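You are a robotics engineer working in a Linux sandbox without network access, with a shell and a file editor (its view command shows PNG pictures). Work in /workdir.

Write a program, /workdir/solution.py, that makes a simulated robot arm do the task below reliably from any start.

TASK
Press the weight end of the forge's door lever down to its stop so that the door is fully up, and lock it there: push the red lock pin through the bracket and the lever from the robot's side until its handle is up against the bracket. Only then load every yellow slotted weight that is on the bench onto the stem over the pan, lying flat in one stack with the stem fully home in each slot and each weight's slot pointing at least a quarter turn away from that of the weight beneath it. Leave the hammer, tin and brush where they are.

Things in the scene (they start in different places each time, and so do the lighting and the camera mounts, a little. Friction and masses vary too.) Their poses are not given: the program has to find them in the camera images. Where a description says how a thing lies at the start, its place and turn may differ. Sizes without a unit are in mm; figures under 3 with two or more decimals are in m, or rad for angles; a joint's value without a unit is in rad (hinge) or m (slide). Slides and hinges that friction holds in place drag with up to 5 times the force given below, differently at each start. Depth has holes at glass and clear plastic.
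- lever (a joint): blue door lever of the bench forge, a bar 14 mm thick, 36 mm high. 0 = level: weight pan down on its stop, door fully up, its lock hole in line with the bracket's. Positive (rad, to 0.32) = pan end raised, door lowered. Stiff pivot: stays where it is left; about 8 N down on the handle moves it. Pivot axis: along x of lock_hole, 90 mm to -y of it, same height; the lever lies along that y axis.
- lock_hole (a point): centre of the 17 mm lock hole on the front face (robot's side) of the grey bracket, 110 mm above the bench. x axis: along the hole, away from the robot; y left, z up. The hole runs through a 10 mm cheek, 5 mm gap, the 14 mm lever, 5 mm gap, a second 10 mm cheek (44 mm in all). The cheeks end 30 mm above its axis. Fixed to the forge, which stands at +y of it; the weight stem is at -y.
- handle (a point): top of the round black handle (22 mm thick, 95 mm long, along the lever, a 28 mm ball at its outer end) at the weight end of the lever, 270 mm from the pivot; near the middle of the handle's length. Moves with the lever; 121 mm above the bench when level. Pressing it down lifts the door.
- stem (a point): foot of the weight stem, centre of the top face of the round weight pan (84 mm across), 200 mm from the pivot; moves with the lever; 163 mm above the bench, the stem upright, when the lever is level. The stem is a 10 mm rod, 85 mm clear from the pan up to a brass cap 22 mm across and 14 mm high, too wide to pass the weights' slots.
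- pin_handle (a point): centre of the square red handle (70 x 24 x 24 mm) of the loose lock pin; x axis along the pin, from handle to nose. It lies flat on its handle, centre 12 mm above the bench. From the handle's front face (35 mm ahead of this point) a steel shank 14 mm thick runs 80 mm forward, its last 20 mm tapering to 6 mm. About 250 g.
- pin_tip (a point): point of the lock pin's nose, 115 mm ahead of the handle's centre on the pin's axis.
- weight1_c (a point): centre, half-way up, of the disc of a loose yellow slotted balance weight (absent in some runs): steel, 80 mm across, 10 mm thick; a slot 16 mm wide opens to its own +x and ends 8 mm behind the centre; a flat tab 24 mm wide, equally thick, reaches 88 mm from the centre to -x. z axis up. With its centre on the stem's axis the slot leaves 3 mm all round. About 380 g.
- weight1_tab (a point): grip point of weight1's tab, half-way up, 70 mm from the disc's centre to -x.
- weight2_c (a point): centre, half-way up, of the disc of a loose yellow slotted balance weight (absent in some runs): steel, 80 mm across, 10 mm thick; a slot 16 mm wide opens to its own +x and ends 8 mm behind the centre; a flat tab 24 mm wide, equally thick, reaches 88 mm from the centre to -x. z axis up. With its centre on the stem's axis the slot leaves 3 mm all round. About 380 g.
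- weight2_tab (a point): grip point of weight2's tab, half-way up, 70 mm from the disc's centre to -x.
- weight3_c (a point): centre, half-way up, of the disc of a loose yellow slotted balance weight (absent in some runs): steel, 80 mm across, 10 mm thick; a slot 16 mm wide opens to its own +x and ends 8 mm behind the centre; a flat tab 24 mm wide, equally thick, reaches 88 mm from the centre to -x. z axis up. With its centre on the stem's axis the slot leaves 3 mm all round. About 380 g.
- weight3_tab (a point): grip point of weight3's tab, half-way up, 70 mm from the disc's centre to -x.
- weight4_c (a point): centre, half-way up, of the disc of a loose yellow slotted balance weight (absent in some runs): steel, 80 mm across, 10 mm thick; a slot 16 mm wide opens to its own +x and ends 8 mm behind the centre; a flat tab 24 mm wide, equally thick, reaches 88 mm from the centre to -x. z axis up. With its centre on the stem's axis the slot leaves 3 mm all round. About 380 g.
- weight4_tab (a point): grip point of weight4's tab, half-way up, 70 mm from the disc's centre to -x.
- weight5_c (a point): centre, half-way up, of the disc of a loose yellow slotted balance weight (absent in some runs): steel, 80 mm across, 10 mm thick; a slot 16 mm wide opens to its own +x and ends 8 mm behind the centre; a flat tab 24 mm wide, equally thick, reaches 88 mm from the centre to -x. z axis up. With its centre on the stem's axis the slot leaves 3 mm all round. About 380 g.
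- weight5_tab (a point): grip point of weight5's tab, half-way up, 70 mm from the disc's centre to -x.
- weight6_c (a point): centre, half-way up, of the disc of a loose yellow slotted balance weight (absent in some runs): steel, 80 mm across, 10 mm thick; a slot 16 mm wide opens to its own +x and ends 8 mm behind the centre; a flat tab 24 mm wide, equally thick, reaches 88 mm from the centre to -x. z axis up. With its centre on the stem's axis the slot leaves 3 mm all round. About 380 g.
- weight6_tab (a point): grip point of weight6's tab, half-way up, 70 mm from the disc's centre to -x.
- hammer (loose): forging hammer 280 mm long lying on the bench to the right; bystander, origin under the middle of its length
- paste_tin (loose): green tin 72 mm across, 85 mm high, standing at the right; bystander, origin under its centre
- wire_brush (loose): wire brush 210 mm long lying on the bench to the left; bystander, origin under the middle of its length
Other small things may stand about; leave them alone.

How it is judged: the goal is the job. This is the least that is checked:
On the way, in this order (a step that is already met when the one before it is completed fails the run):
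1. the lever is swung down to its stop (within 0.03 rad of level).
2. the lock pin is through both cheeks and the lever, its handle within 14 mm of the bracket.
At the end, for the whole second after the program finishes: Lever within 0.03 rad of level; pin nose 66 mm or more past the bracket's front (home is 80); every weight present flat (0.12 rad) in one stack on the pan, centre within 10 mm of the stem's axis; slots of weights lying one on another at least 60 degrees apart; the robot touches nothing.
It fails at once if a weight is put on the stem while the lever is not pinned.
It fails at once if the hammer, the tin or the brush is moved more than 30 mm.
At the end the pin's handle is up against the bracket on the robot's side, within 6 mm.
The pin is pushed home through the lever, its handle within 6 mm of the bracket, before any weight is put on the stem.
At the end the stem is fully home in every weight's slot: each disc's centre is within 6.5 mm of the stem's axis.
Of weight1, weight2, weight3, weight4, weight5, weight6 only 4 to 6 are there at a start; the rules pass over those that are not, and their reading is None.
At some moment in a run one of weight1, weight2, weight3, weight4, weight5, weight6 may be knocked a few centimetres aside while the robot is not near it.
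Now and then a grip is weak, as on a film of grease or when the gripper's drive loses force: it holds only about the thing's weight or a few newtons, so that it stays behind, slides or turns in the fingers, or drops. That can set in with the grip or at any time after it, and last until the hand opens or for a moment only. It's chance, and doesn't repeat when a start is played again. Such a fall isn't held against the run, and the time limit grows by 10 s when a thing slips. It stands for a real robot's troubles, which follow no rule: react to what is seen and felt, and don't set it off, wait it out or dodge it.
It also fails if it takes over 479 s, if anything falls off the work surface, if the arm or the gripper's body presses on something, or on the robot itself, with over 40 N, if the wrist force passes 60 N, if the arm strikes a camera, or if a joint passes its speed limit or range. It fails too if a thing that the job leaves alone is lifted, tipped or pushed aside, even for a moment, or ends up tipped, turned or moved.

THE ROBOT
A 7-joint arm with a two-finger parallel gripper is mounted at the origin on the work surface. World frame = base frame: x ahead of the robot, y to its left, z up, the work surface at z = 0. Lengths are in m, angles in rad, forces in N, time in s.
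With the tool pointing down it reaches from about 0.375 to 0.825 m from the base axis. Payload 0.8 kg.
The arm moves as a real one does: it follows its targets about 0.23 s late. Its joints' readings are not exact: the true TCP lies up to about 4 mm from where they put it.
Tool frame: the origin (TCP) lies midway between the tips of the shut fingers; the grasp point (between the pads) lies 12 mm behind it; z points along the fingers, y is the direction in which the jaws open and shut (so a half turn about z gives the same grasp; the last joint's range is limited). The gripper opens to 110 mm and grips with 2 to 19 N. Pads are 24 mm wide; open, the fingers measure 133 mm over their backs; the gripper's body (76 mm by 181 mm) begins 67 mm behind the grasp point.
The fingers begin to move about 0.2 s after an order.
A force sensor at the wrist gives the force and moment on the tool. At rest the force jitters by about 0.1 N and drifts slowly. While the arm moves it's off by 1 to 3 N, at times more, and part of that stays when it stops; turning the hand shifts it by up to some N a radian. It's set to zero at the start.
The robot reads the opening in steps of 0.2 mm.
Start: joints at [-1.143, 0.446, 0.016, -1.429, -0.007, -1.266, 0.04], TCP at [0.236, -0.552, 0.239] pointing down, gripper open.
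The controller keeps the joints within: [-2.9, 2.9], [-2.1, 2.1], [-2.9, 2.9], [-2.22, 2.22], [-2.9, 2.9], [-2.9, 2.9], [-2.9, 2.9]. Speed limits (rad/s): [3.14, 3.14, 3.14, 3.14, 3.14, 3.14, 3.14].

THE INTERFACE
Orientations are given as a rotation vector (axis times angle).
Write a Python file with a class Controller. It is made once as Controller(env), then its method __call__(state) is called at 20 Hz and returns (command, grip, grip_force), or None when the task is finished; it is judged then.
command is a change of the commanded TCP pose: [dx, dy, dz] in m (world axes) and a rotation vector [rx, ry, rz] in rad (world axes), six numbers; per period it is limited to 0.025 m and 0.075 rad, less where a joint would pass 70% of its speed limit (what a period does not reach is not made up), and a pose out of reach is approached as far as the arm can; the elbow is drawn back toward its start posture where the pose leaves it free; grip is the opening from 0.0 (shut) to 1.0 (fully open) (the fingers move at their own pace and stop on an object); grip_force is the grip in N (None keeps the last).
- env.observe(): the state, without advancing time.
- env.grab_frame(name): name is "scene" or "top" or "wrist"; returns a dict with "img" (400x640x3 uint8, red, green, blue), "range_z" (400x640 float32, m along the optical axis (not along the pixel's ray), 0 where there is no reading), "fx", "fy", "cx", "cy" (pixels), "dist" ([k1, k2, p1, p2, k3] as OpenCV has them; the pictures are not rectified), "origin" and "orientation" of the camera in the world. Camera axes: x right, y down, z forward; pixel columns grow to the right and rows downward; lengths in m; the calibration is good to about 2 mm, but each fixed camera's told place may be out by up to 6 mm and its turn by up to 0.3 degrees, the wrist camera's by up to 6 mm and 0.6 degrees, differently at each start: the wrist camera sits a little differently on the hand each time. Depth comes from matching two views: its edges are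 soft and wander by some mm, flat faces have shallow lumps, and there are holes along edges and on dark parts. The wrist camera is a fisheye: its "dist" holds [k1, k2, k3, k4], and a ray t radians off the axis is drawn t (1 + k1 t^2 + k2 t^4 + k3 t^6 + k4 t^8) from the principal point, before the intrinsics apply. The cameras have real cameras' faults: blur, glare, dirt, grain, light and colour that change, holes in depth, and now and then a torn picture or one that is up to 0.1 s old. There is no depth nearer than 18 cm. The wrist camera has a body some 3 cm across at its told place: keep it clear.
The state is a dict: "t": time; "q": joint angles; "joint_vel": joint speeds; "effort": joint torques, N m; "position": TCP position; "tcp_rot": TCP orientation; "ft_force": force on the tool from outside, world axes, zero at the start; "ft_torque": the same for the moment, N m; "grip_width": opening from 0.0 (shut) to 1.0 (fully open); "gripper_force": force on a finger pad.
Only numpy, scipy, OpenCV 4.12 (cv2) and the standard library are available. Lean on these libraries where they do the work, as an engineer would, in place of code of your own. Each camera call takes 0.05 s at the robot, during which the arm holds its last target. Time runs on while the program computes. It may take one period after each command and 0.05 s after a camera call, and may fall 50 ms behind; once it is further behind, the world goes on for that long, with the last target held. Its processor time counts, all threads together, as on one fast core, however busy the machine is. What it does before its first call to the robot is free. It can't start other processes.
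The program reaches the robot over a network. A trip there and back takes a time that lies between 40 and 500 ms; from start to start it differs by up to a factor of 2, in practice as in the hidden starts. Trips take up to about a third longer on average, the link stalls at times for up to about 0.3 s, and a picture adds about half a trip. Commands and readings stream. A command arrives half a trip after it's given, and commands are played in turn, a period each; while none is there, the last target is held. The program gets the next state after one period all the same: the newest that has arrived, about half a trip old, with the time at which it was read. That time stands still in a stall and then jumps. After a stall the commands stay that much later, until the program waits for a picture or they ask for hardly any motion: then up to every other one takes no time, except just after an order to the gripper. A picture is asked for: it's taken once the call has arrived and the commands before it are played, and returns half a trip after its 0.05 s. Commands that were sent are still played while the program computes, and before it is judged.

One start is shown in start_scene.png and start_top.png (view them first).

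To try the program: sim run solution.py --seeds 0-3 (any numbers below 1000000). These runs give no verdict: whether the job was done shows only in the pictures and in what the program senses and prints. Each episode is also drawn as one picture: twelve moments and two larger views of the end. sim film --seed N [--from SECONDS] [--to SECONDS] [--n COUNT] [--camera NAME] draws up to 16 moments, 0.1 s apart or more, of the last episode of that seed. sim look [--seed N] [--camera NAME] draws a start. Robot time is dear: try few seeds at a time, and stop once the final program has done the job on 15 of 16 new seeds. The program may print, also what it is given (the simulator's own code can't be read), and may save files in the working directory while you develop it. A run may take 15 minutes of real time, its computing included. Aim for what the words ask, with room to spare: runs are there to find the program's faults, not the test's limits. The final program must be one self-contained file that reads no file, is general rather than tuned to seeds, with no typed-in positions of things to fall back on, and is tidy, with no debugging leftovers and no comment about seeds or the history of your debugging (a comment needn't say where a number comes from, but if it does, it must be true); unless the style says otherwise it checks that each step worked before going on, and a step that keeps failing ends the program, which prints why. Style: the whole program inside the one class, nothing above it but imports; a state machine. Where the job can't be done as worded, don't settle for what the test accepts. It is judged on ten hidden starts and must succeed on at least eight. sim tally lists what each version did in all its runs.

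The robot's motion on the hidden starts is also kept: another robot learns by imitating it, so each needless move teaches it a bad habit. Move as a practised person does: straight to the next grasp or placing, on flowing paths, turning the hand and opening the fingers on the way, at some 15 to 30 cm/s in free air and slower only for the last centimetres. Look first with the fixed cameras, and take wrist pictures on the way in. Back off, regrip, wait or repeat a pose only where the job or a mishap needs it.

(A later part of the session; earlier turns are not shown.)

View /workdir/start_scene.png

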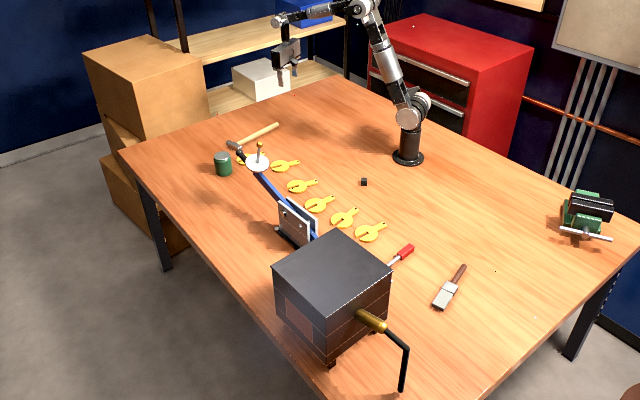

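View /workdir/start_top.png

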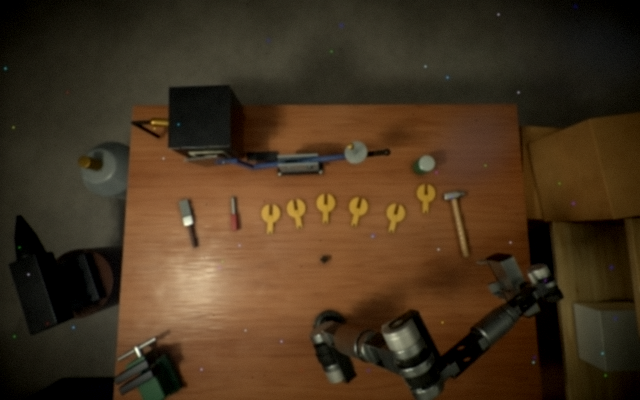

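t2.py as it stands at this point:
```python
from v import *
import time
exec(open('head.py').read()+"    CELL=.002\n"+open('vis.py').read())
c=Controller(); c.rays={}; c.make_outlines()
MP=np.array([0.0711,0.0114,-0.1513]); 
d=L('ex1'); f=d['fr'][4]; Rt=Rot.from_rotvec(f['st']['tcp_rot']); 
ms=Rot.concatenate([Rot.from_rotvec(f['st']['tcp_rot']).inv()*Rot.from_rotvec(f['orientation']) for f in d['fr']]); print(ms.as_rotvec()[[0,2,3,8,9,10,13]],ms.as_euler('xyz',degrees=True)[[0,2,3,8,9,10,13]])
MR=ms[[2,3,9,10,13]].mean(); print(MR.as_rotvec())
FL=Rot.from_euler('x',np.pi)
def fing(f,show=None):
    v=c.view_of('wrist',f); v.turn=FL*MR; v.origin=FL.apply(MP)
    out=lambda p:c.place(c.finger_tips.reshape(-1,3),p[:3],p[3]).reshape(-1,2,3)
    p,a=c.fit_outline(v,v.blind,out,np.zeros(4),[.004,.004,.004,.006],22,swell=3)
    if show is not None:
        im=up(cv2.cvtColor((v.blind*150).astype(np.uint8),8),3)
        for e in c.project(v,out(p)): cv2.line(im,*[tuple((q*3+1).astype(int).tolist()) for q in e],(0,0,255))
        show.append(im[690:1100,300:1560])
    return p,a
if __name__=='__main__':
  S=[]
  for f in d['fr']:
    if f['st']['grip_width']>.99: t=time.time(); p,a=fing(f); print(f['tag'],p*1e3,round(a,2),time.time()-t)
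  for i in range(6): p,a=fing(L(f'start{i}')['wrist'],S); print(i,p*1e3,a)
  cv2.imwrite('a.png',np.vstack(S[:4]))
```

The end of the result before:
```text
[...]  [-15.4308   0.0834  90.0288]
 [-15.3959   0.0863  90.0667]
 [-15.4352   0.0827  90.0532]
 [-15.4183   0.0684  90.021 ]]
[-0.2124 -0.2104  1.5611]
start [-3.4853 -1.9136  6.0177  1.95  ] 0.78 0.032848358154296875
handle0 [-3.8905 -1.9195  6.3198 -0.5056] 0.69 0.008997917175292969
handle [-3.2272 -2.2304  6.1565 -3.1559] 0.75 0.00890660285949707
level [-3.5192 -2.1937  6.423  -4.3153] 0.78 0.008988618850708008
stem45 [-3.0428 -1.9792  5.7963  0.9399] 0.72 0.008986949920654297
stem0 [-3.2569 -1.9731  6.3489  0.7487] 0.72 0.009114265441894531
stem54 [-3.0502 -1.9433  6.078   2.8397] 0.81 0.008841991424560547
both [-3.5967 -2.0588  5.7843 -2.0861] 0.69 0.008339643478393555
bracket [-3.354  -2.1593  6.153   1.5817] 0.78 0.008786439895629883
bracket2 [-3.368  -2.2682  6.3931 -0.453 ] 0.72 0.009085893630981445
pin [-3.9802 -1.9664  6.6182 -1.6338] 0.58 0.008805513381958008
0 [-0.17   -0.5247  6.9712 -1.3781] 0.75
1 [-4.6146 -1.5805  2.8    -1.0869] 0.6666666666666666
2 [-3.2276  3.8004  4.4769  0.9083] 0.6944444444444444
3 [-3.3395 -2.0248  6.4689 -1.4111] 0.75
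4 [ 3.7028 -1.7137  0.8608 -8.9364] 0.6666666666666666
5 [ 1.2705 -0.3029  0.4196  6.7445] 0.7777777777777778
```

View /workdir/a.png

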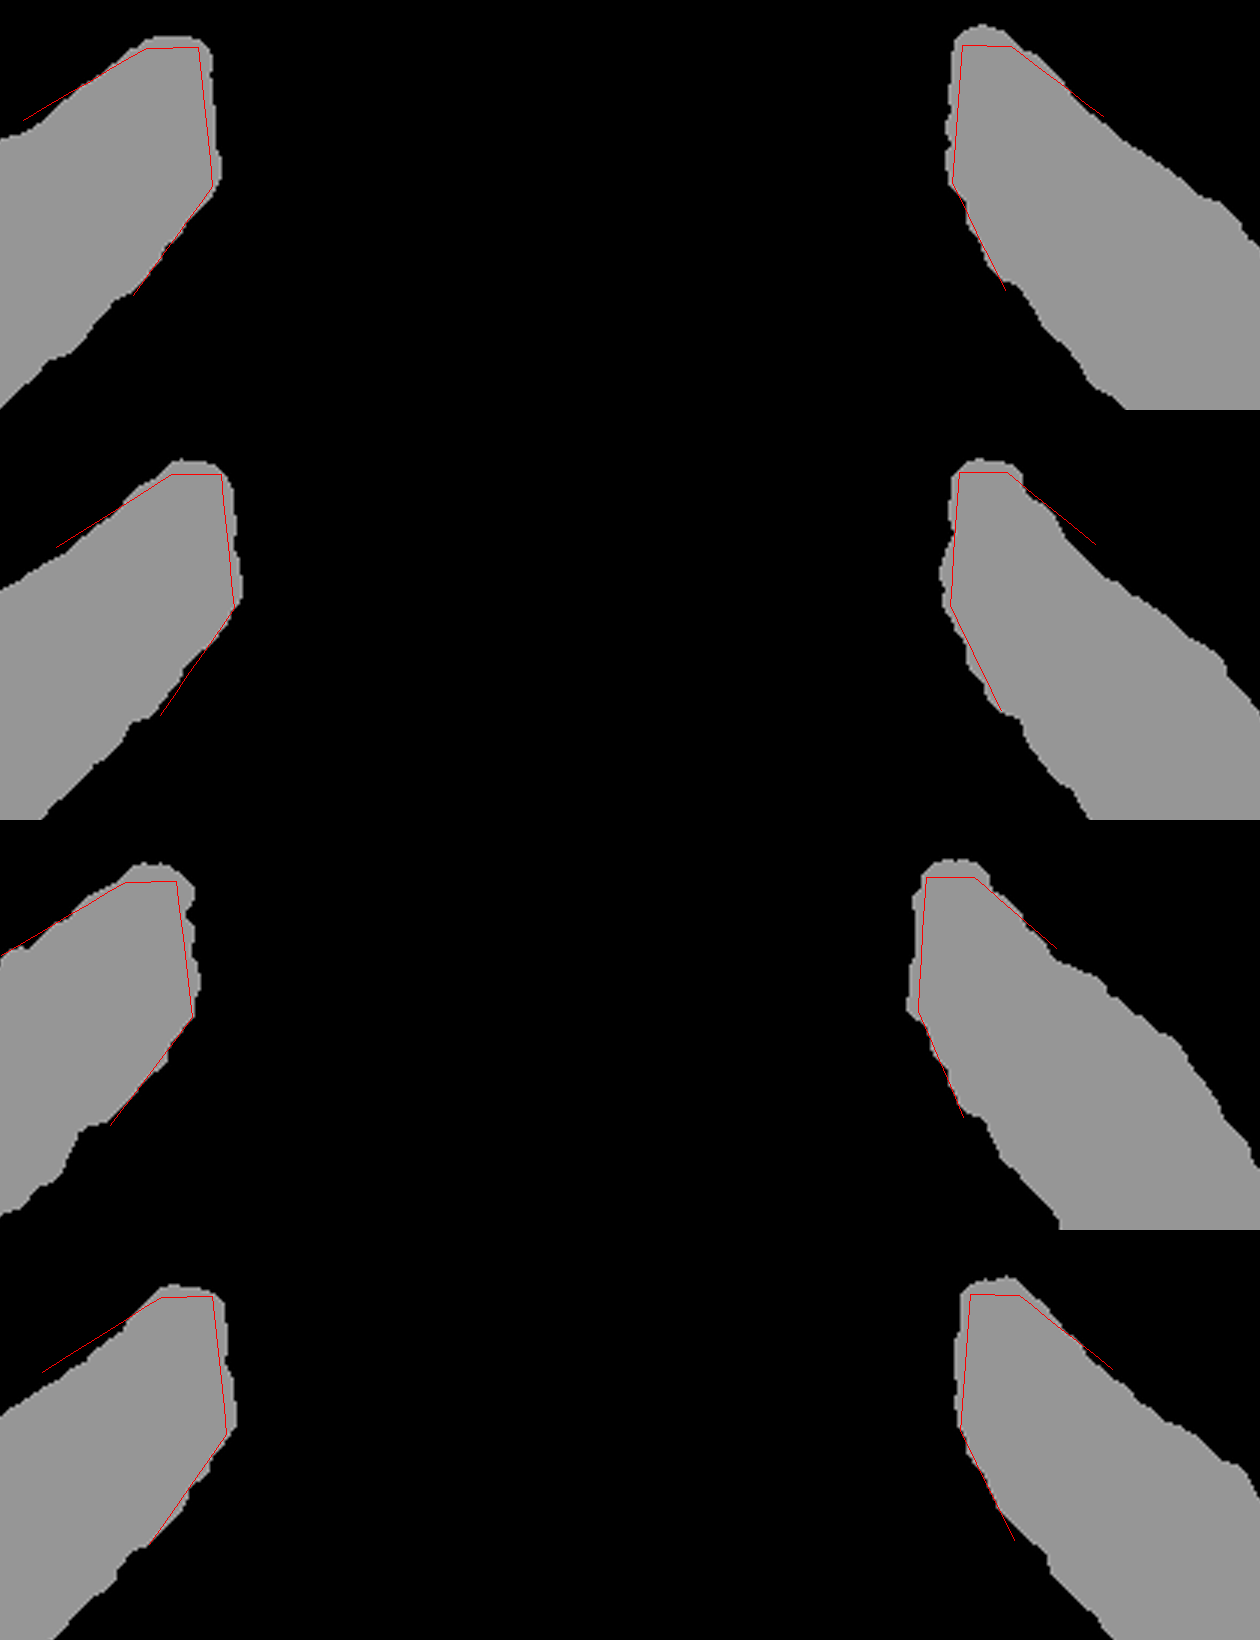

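```bash
cd /workdir; cat > t3.py <<'E'
from t2 import *
def pose(f,p):
    v=c.view_of('wrist',f); Rt=v.turn*MR.inv(); tcp=v.origin-Rt.apply(MP)
    dR=Rot.from_euler('z',p[3]); 
    v.origin=tcp+Rt.apply(FL.inv().apply(dR.inv().apply(FL.apply(MP)-p[:3]))); v.turn=Rt*FL.inv()*dR.inv()*FL*MR
    v.tcp=tcp; v.yaw=np.arctan2(*Rt.apply([1,0,0])[1::-1])
    v.lift=c.level(v,tcp,.002); return v
W=np.concatenate([c.rim,c.slot,c.tab])
def fitw(v,at,yaw):
    def out(p):
        e=c.place(W.reshape(-1,3),[p[0],p[1],.01],p[2]).reshape(-1,2,3)
        t=e[:,1]-e[:,0]; facing=((v.origin-e[:,0])[:,:2]*t[:,1::-1]*[1,-1]).sum(1)>0
        e[facing,:,2]-=.005; return e
    return c.fit_outline(v,v.height,out,[at[0],at[1],yaw],[.01,.01,.2],12,.005)
obs=[]
P0=np.array([-.0034,-.002,.0006,0])
for f in d['fr'][2:]:
    v=pose(f,P0); t=time.time()
    plan,grid=c.plan_view(v,v.height,(.35,-.45),(.62,.35),.008)
    plan=np.where(plan>.04,0,np.clip(plan/.01,0,1))
    for k in c.peaks(*c.match('weight',plan),grid,.7,.06):
        p,a=fitw(v,k.at,k.yaw); print(f['tag'],v.tcp,round(v.yaw,2),'lift',round(v.lift*1e3,2),k.score.round(2),k.yaw.round(2),p,round(a,2),round(time.time()-t,2))
        if a>.8: obs.append((v,p))
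ids=[int(np.argmin(abs(np.array([.26,0,-.2,-.38])-p[1]))) for v,p in obs]
def res(x):
    r=[]
    for (v,p),i in zip(obs,ids):
        q=v.tcp[:2]+Rot.from_euler('z',-x[2]).apply(np.r_[p[:2]-v.tcp[:2],0])[:2]-Rot.from_euler('z',v.yaw).apply([x[0],x[1],0])[:2]
        r.append(q-x[3+2*i:5+2*i])
    return np.ravel(r)*1e3
s=least_squares(res,np.zeros(11),loss='soft_l1'); print(s.x[:3]*1e3, 'total',P0[:2]*1e3+s.x[:2]*1e3); print(np.c_[ids,[v.yaw for v,p in obs],[v.tcp[2] for v,p in obs],res(s.x).reshape(-1,2)])
E
python3 t3.py
```

```text
[[-0.2128 -0.2107  1.5613]
 [-0.2128 -0.211   1.5602]
 [-0.2123 -0.2105  1.5609]
 [-0.2125 -0.2103  1.5611]
 [-0.212  -0.2099  1.5618]
 [-0.2125 -0.2105  1.5615]
 [-0.2121 -0.2104  1.561 ]] [[-15.4527   0.0831  90.0396]
 [-15.4662   0.0647  89.9796]
 [-15.428    0.0679  90.0174]
 [-15.4308   0.0834  90.0288]
 [-15.3959   0.0863  90.0667]
 [-15.4352   0.0827  90.0532]
 [-15.4183   0.0684  90.021 ]]
[-0.2124 -0.2104  1.5611]
handle [ 0.6207 -0.2693  0.3595] -1.57 lift -0.99 0.81 0.17 [ 0.479  -0.3782  0.213 ] 1.0 0.11
handle [ 0.6207 -0.2693  0.3595] -1.57 lift -0.99 0.73 0.17 [ 0.5206 -0.2048  0.1116] 1.0 0.12
handle [ 0.6207 -0.2693  0.3595] -1.57 lift -0.99 0.71 0.0 [ 0.5004  0.0073 -0.0405] 0.99 0.13
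handle2 [ 0.6251 -0.2554  0.2297] -1.57 lift -1.45 0.82 0.17 [ 0.4792 -0.3781  0.2107] 1.0 0.1
handle2 [ 0.6251 -0.2554  0.2297] -1.57 lift -1.45 0.77 0.17 [ 0.5213 -0.2053  0.1088] 0.99 0.11
level [ 0.625  -0.2554  0.3295] -1.57 lift -1.1 0.81 0.17 [ 0.4789 -0.3784  0.2064] 1.0 0.1
level [ 0.625  -0.2554  0.3295] -1.57 lift -1.1 0.75 0.17 [ 0.5207 -0.2051  0.1099] 1.0 0.11
stem45 [ 0.5996 -0.18    0.3595] -0.78 lift -0.97 0.79 0.17 [ 0.4787 -0.3788  0.1986] 0.99 0.11
stem45 [ 0.5996 -0.18    0.3595] -0.78 lift -0.97 0.75 0.17 [ 0.5205 -0.2055  0.1142] 1.0 0.11
stem45 [ 0.5996 -0.18    0.3595] -0.78 lift -0.97 0.73 0.0 [ 0.4995  0.0061 -0.0537] 0.98 0.12
stem0 [ 0.5795 -0.1603  0.3593] -0.0 lift -0.96 0.76 0.0 [ 0.5008  0.0055 -0.054 ] 0.99 0.11
stem0 [ 0.5795 -0.1603  0.3593] -0.0 lift -0.96 0.76 0.17 [ 0.5201 -0.206   0.1077] 1.0 0.11
stem0 [ 0.5795 -0.1603  0.3593] -0.0 lift -0.96 0.74 0.17 [ 0.4789 -0.3793  0.2006] 0.99 0.12
stem54 [ 0.6    -0.2008  0.3596] 0.94 lift -0.95 0.79 0.0 [ 0.5008  0.0049 -0.0486] 0.99 0.11
stem54 [ 0.6    -0.2008  0.3596] 0.94 lift -0.95 0.77 0.17 [ 0.4793 -0.3797  0.1968] 0.98 0.11
stem54 [ 0.6    -0.2008  0.3596] 0.94 lift -0.95 0.73 0.17 [ 0.521  -0.2069  0.102 ] 0.99 0.12
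both [ 0.5801 -0.0206  0.3596] -0.0 lift -1.01 0.78 0.0 [ 0.5006  0.0052 -0.0582] 1.0 0.11
both [ 0.5801 -0.0206  0.3596] -0.0 lift -1.01 0.75 0.17 [ 0.4789 -0.3793  0.2096] 0.98 0.11
both [ 0.5801 -0.0206  0.3596] -0.0 lift -1.01 0.73 0.17 [ 0.5203 -0.206   0.1087] 0.99 0.12
both [ 0.5801 -0.0206  0.3596] -0.0 lift -1.01 0.72 0.35 [0.5566 0.2593 0.2744] 0.99 0.13
bracket [0.5599 0.0996 0.2494] -0.0 lift -1.32 0.8 0.0 [ 0.5005  0.0054 -0.0561] 1.0 0.11
bracket [0.5599 0.0996 0.2494] -0.0 lift -1.32 0.74 0.35 [0.5576 0.2595 0.2737] 0.99 0.11
bracket [0.5599 0.0996 0.2494] -0.0 lift -1.32 0.7 0.17 [ 0.52   -0.2064  0.1065] 0.98 0.12
bracket2 [0.4803 0.0996 0.1996] -0.0 lift -1.37 0.8 0.0 [ 0.501   0.0054 -0.0604] 1.0 0.1
bracket2 [0.4803 0.0996 0.1996] -0.0 lift -1.37 0.77 0.35 [0.5584 0.2594 0.2734] 0.99 0.11
held2 [ 0.4495 -0.1017  0.1997] 0.9 lift -1.37 0.81 0.0 [ 0.5025  0.0042 -0.0546] 1.0 0.1
held2 [ 0.4495 -0.1017  0.1997] 0.9 lift -1.37 0.71 0.17 [ 0.456  -0.1972  0.1053] 0.99 0.11
held3 [ 0.45   -0.1004  0.1995] -0.9 lift -1.36 0.79 0.17 [ 0.4561 -0.1958  0.1073] 1.0 0.11
held3 [ 0.45   -0.1004  0.1995] -0.9 lift -1.36 0.78 0.0 [ 0.502   0.0058 -0.0516] 0.99 0.12
[-0.8192 -0.3356  0.8148] total [-4.2192 -2.3356]
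[[  3.      -1.5699   0.3595  -0.1048  -0.0207]
 [  2.      -1.5699   0.3595   0.191    0.0183]
 [  1.      -1.5699   0.3595  -0.5997   0.8824]
 [  3.      -1.5715   0.2297   0.0766   0.0848]
 [  2.      -1.5715   0.2297   0.8652  -0.5092]
 [  3.      -1.571    0.3295  -0.1928  -0.1954]
 [  2.      -1.571    0.3295   0.2626  -0.3372]
 [  3.      -0.7849   0.3595  -0.0375  -0.1781]
 [  2.      -0.7849   0.3595   0.5012  -0.2225]
 [  1.      -0.7849   0.3595  -1.0826   0.1416]
 [  1.      -0.0002   0.3593   0.1682   0.192 ]
 [  2.      -0.0002   0.3593   0.076   -0.1182]
 [  3.      -0.0002   0.3593   0.1564   0.0313]
 [  1.       0.9416   0.3596  -0.3683   0.0633]
 [  3.       0.9416   0.3596   0.0456   0.2046]
 [  2.       0.9416   0.3596   0.4511  -0.3951]
 [  1.      -0.0004   0.3596  -0.1017  -0.0999]
 [  3.      -0.0004   0.3596   0.0547   0.0717]
 [  2.      -0.0004   0.3596   0.2119  -0.0906]
 [  0.      -0.0004   0.3596  -0.8832  -0.0585]
 [  1.      -0.001    0.2494  -0.2856   0.0647]
 [  0.      -0.001    0.2494   0.0232   0.1181]
 [  2.      -0.001    0.2494  -0.2456  -0.4916]
 [  1.      -0.0012   0.1996   0.2175  -0.0615]
 [  0.      -0.0012   0.1996   0.8301  -0.0591]
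 [  1.       0.8966   0.1997   1.3014  -0.7048]
 [  2.       0.8966   0.1997 -64.5803   9.1709]
 [  2.      -0.9002   0.1995 -64.0293   9.3154]
 [  1.      -0.9002   0.1995   1.3288  -0.4124]]
```

```bash
cd /workdir; cat > t4.py <<'E'
import io,contextlib
with contextlib.redirect_stdout(io.StringIO()):
    from t3 import *
P0=np.array([-.0042,-.0023,.0006,0])
fs=[f for f in d['fr'] if f['st']['grip_width']>.99]
m=np.mean([c.view_of('wrist',f).blind for f in fs],0)
v=c.view_of('wrist',fs[0]); v.turn=FL*MR; v.origin=FL.apply(MP)-P0[:3]
def out(q):
    V=np.c_[q.reshape(5,2),[.024,0,0,0,.024]]; o=[]
    for X in (V,(V*[1,-1,1])[::-1]):
        for a,b,n in zip(X,X[1:],(6,6,2,6)):
            p=np.linspace(a,b,n+1); o.append(np.stack([p[:-1],p[1:]],1))
    return np.concatenate(o)
q0=np.array([-12,55,-11,55,11,55,11,62,12,65])/1e3
for sw in (0,2,3):
    q,a=c.fit_outline(v,m,out,q0,[.002]*10,15,swell=sw); print(sw,q*1e3,a)
q,a=c.fit_outline(v,m,out,q0,[.002]*10,15,swell=0)
c.finger_tips=out(q)
import t2
def fing(f):
    v=c.view_of('wrist',f); v.turn=FL*MR; v.origin=FL.apply(MP)
    o=lambda p:c.place(c.finger_tips.reshape(-1,3),p[:3],p[3]).reshape(-1,2,3)
    return c.fit_outline(v,v.blind,o,np.zeros(4),[.004,.004,.004,.006],22)
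R=np.array([np.r_[fing(f)[0]*1e3,fing(f)[1]] for f in fs]); print(R.mean(0),R.std(0))
for i in range(6): p,a=fing(L(f'start{i}')['wrist']); print(i,p*1e3,a)
# forge geometry
F={f['tag']:f for f in d['fr']}
ims=[]
for tag in ('both','bracket'):
    v=pose(F[tag],P0); P=v.points.reshape(-1,3); P=P[np.isfinite(P[:,2])]
    if tag=='both':
        B=P[(P[:,2]>.1)&(P[:,2]<.175)&(P[:,1]>-.05)&(P[:,1]<.02)]; k=np.polyfit(B[:,1],B[:,0],1)
        B=P[(P[:,2]>.1)&(P[:,2]<.19)&(P[:,1]>-.25)&(P[:,1]<.3)&(P[:,0]>.6)]; k=np.polyfit(B[:,1],B[:,0],1); print(k)
    yaw=-np.arctan(k[0]); Q=Rot.from_euler('z',-yaw).apply(P-[k[1],0,0])
    im=np.zeros((900,1900,3),np.uint8); g=lambda y:((.3-y)*3000).astype(int)
    for a in np.arange(-.3,.31,.05): cv2.line(im,(int((.3-a)*3000),0),(int((.3-a)*3000),1000),(70,70,70)); cv2.putText(im,'%.2f'%a,(int((.3-a)*3000),20),0,.5,(255,255,255))
    Q=Q[(abs(Q[:,0])<.05)&(abs(Q[:,1])<.3)&(Q[:,2]>.005)]
    col=cv2.applyColorMap((Q[:,2]/.32*255).astype(np.uint8),cv2.COLORMAP_TURBO)[:,0]
    im[np.clip(((.05-Q[:,0])*3000).astype(int),0,899),g(Q[:,1])]=col
    im[np.clip((1000-Q[:,2]*2000).astype(int)-100,0,899),g(Q[:,1])]=col
    ims.append(cv2.dilate(im,np.ones((2,2))))
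    C=Q[(abs(abs(Q[:,0])-.017)<.003)&(Q[:,2]>.135)&(Q[:,2]<.15)&(Q[:,1]>0)]; print(np.median(C[:,2]),np.percentile(C[:,1],[.2,99.8]))
    C=Q[(abs(Q[:,0])>.026)&(abs(Q[:,0])<.034)&(Q[:,2]>.11)&(Q[:,2]<.13)&(Q[:,1]>0)]; print('bolt',np.percentile(C[:,1],[1,50,99]),np.percentile(C[:,0],[1,99]),C[:,2].max())
cv2.imwrite('a.png',np.vstack(ims))
E
python3 t4.py
```

View /workdir/a.png

```text
0 [-11.3254  54.6478 -11.5385  55.614   10.7192  56.4798  12.4619  62.6785  10.7406  65.1405] 1.0
2 [-10.9133  55.3164 -11.3392  56.5496  10.0009  57.2339  11.5731  62.3364  10.1689  64.6581] 1.0
3 [-10.662   55.611  -11.199   57.03     9.6053  57.6151  11.1242  62.1762   9.8805  64.4142] 1.0
[-4.2936 -1.9432  0.6257  5.3346  1.    ] [0.1096 0.1225 0.2649 2.5555 0.    ]
0 [-0.6597 -0.0769  0.8962  5.0229] 1.0
1 [-5.6153 -1.0814 -3.1982 -4.8457] 1.0
2 [-3.5804  4.0777 -1.439   2.1096] 0.95
3 [-4.155  -1.992   1.0036  5.5055] 1.0
4 [ 3.2521 -1.8081 -4.2554 -7.8277] 0.975
5 [ 0.2821  0.1017 -6.2515 10.0949] 1.0
[0.0963 0.657 ]
0.14052456617355347 [0.0361 0.1964]
bolt [0.0605 0.0688 0.0813] [-0.0304  0.0299] 0.12355479598045349
0.14060182869434357 [0.037  0.1961]
bolt [0.0604 0.0724 0.1526] [-0.0304  0.0327] 0.12599962949752808
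```

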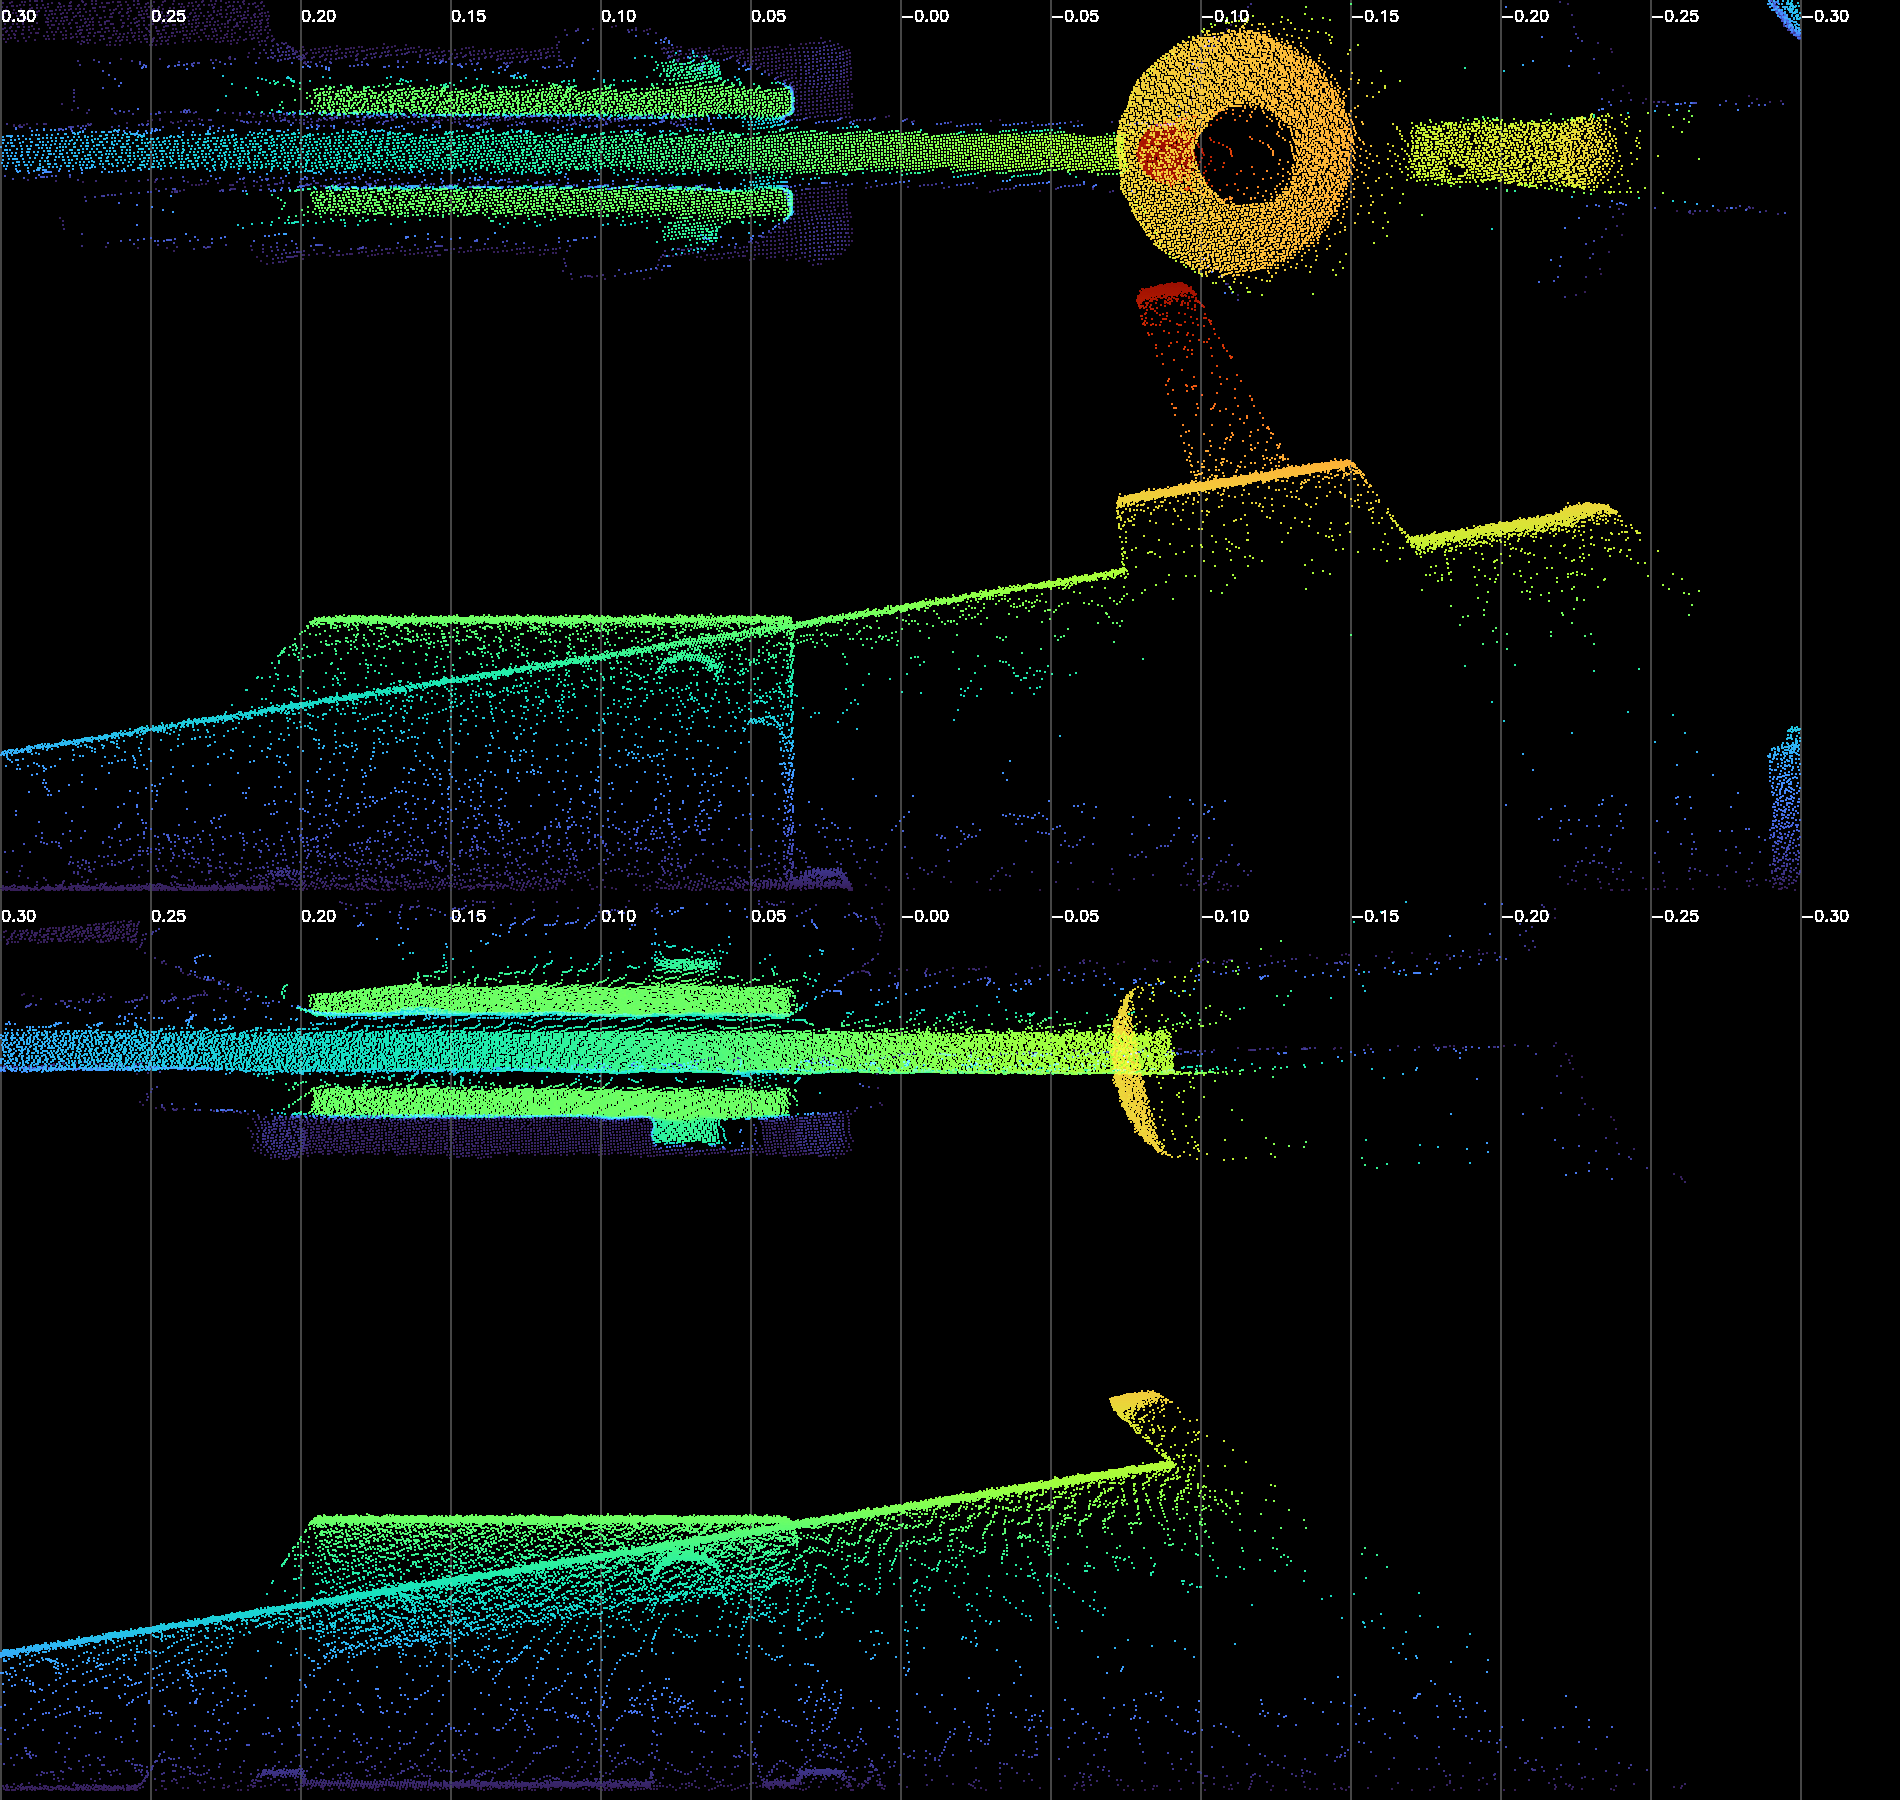

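```bash
cd /workdir; cat > t5.py <<'E'
import io,contextlib
with contextlib.redirect_stdout(io.StringIO()):
    from t4 import *
v=c.view_of('wrist',fs[0]); v.turn=FL*MR; v.origin=FL.apply(MP)-P0[:3]
def out(q):
    o=[]
    for X in (np.c_[q[:10].reshape(5,2),[.024,0,0,0,.024]],np.c_[q[10:].reshape(5,2),[.024,0,0,0,.024]]):
        for a,b,n in zip(X,X[1:],(6,6,2,6) if X[0,1]>0 else (6,2,6,6)):
            p=np.linspace(a,b,n+1); o.append(np.stack([p[:-1],p[1:]],1))
    return np.concatenate(o)
Q=q.reshape(5,2); q,a=c.fit_outline(v,m,out,np.r_[q,(Q*[1,-1])[::-1].ravel()],[.001]*20,15); print((q*1e3).round(1).reshape(-1,2).tolist())
l=d['log']; qq=np.array([x['q'] for x in l]); P=np.array([x['position'] for x in l]); r=np.hypot(P[:,0],P[:,1])
A=np.c_[np.sin(qq[:,1]),np.cos(qq[:,1]),np.sin(qq[:,1]-qq[:,3]),np.cos(qq[:,1]-qq[:,3]),r*0+1]
kr=np.linalg.lstsq(A,r,rcond=None)[0]; kz=np.linalg.lstsq(A,P[:,2],rcond=None)[0]; print(kr,kz,np.std(A@kr-r))
for q4 in (-2.2,-2.1,-.5):
  a=np.arange(-.2,1.5,.2); B=np.c_[np.sin(a),np.cos(a),np.sin(a-q4),np.cos(a-q4),a*0+1]; print(q4,np.c_[B@kr,B@kz].round(2).tolist())
E
python3 t5.py
```

```text
[[-11.4, 54.6], [-11.5, 56.0], [9.6, 56.4], [11.9, 63.1], [10.7, 65.1], [10.8, -65.2], [12.7, -62.6], [10.5, -55.3], [-11.8, -54.8], [-11.2, -54.8]]
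[ 0.6035  0.225   0.4322  0.0059 -0.2697] [-0.0344  0.4157 -0.0108  0.4171  0.0129] 0.004224164996562467
-2.2 [[0.22, 0.24], [0.3, 0.17], [0.36, 0.1], [0.39, 0.02], [0.4, -0.06], [0.38, -0.14], [0.33, -0.21], [0.26, -0.27], [0.17, -0.32]]
-2.1 [[0.24, 0.28], [0.33, 0.21], [0.39, 0.13], [0.43, 0.04], [0.44, -0.05], [0.42, -0.13], [0.37, -0.21], [0.3, -0.28], [0.21, -0.34]]
-0.5 [[-0.04, 0.82], [0.17, 0.79], [0.35, 0.73], [0.51, 0.63], [0.64, 0.52], [0.74, 0.38], [0.79, 0.23], [0.8, 0.07], [0.77, -0.1]]
```

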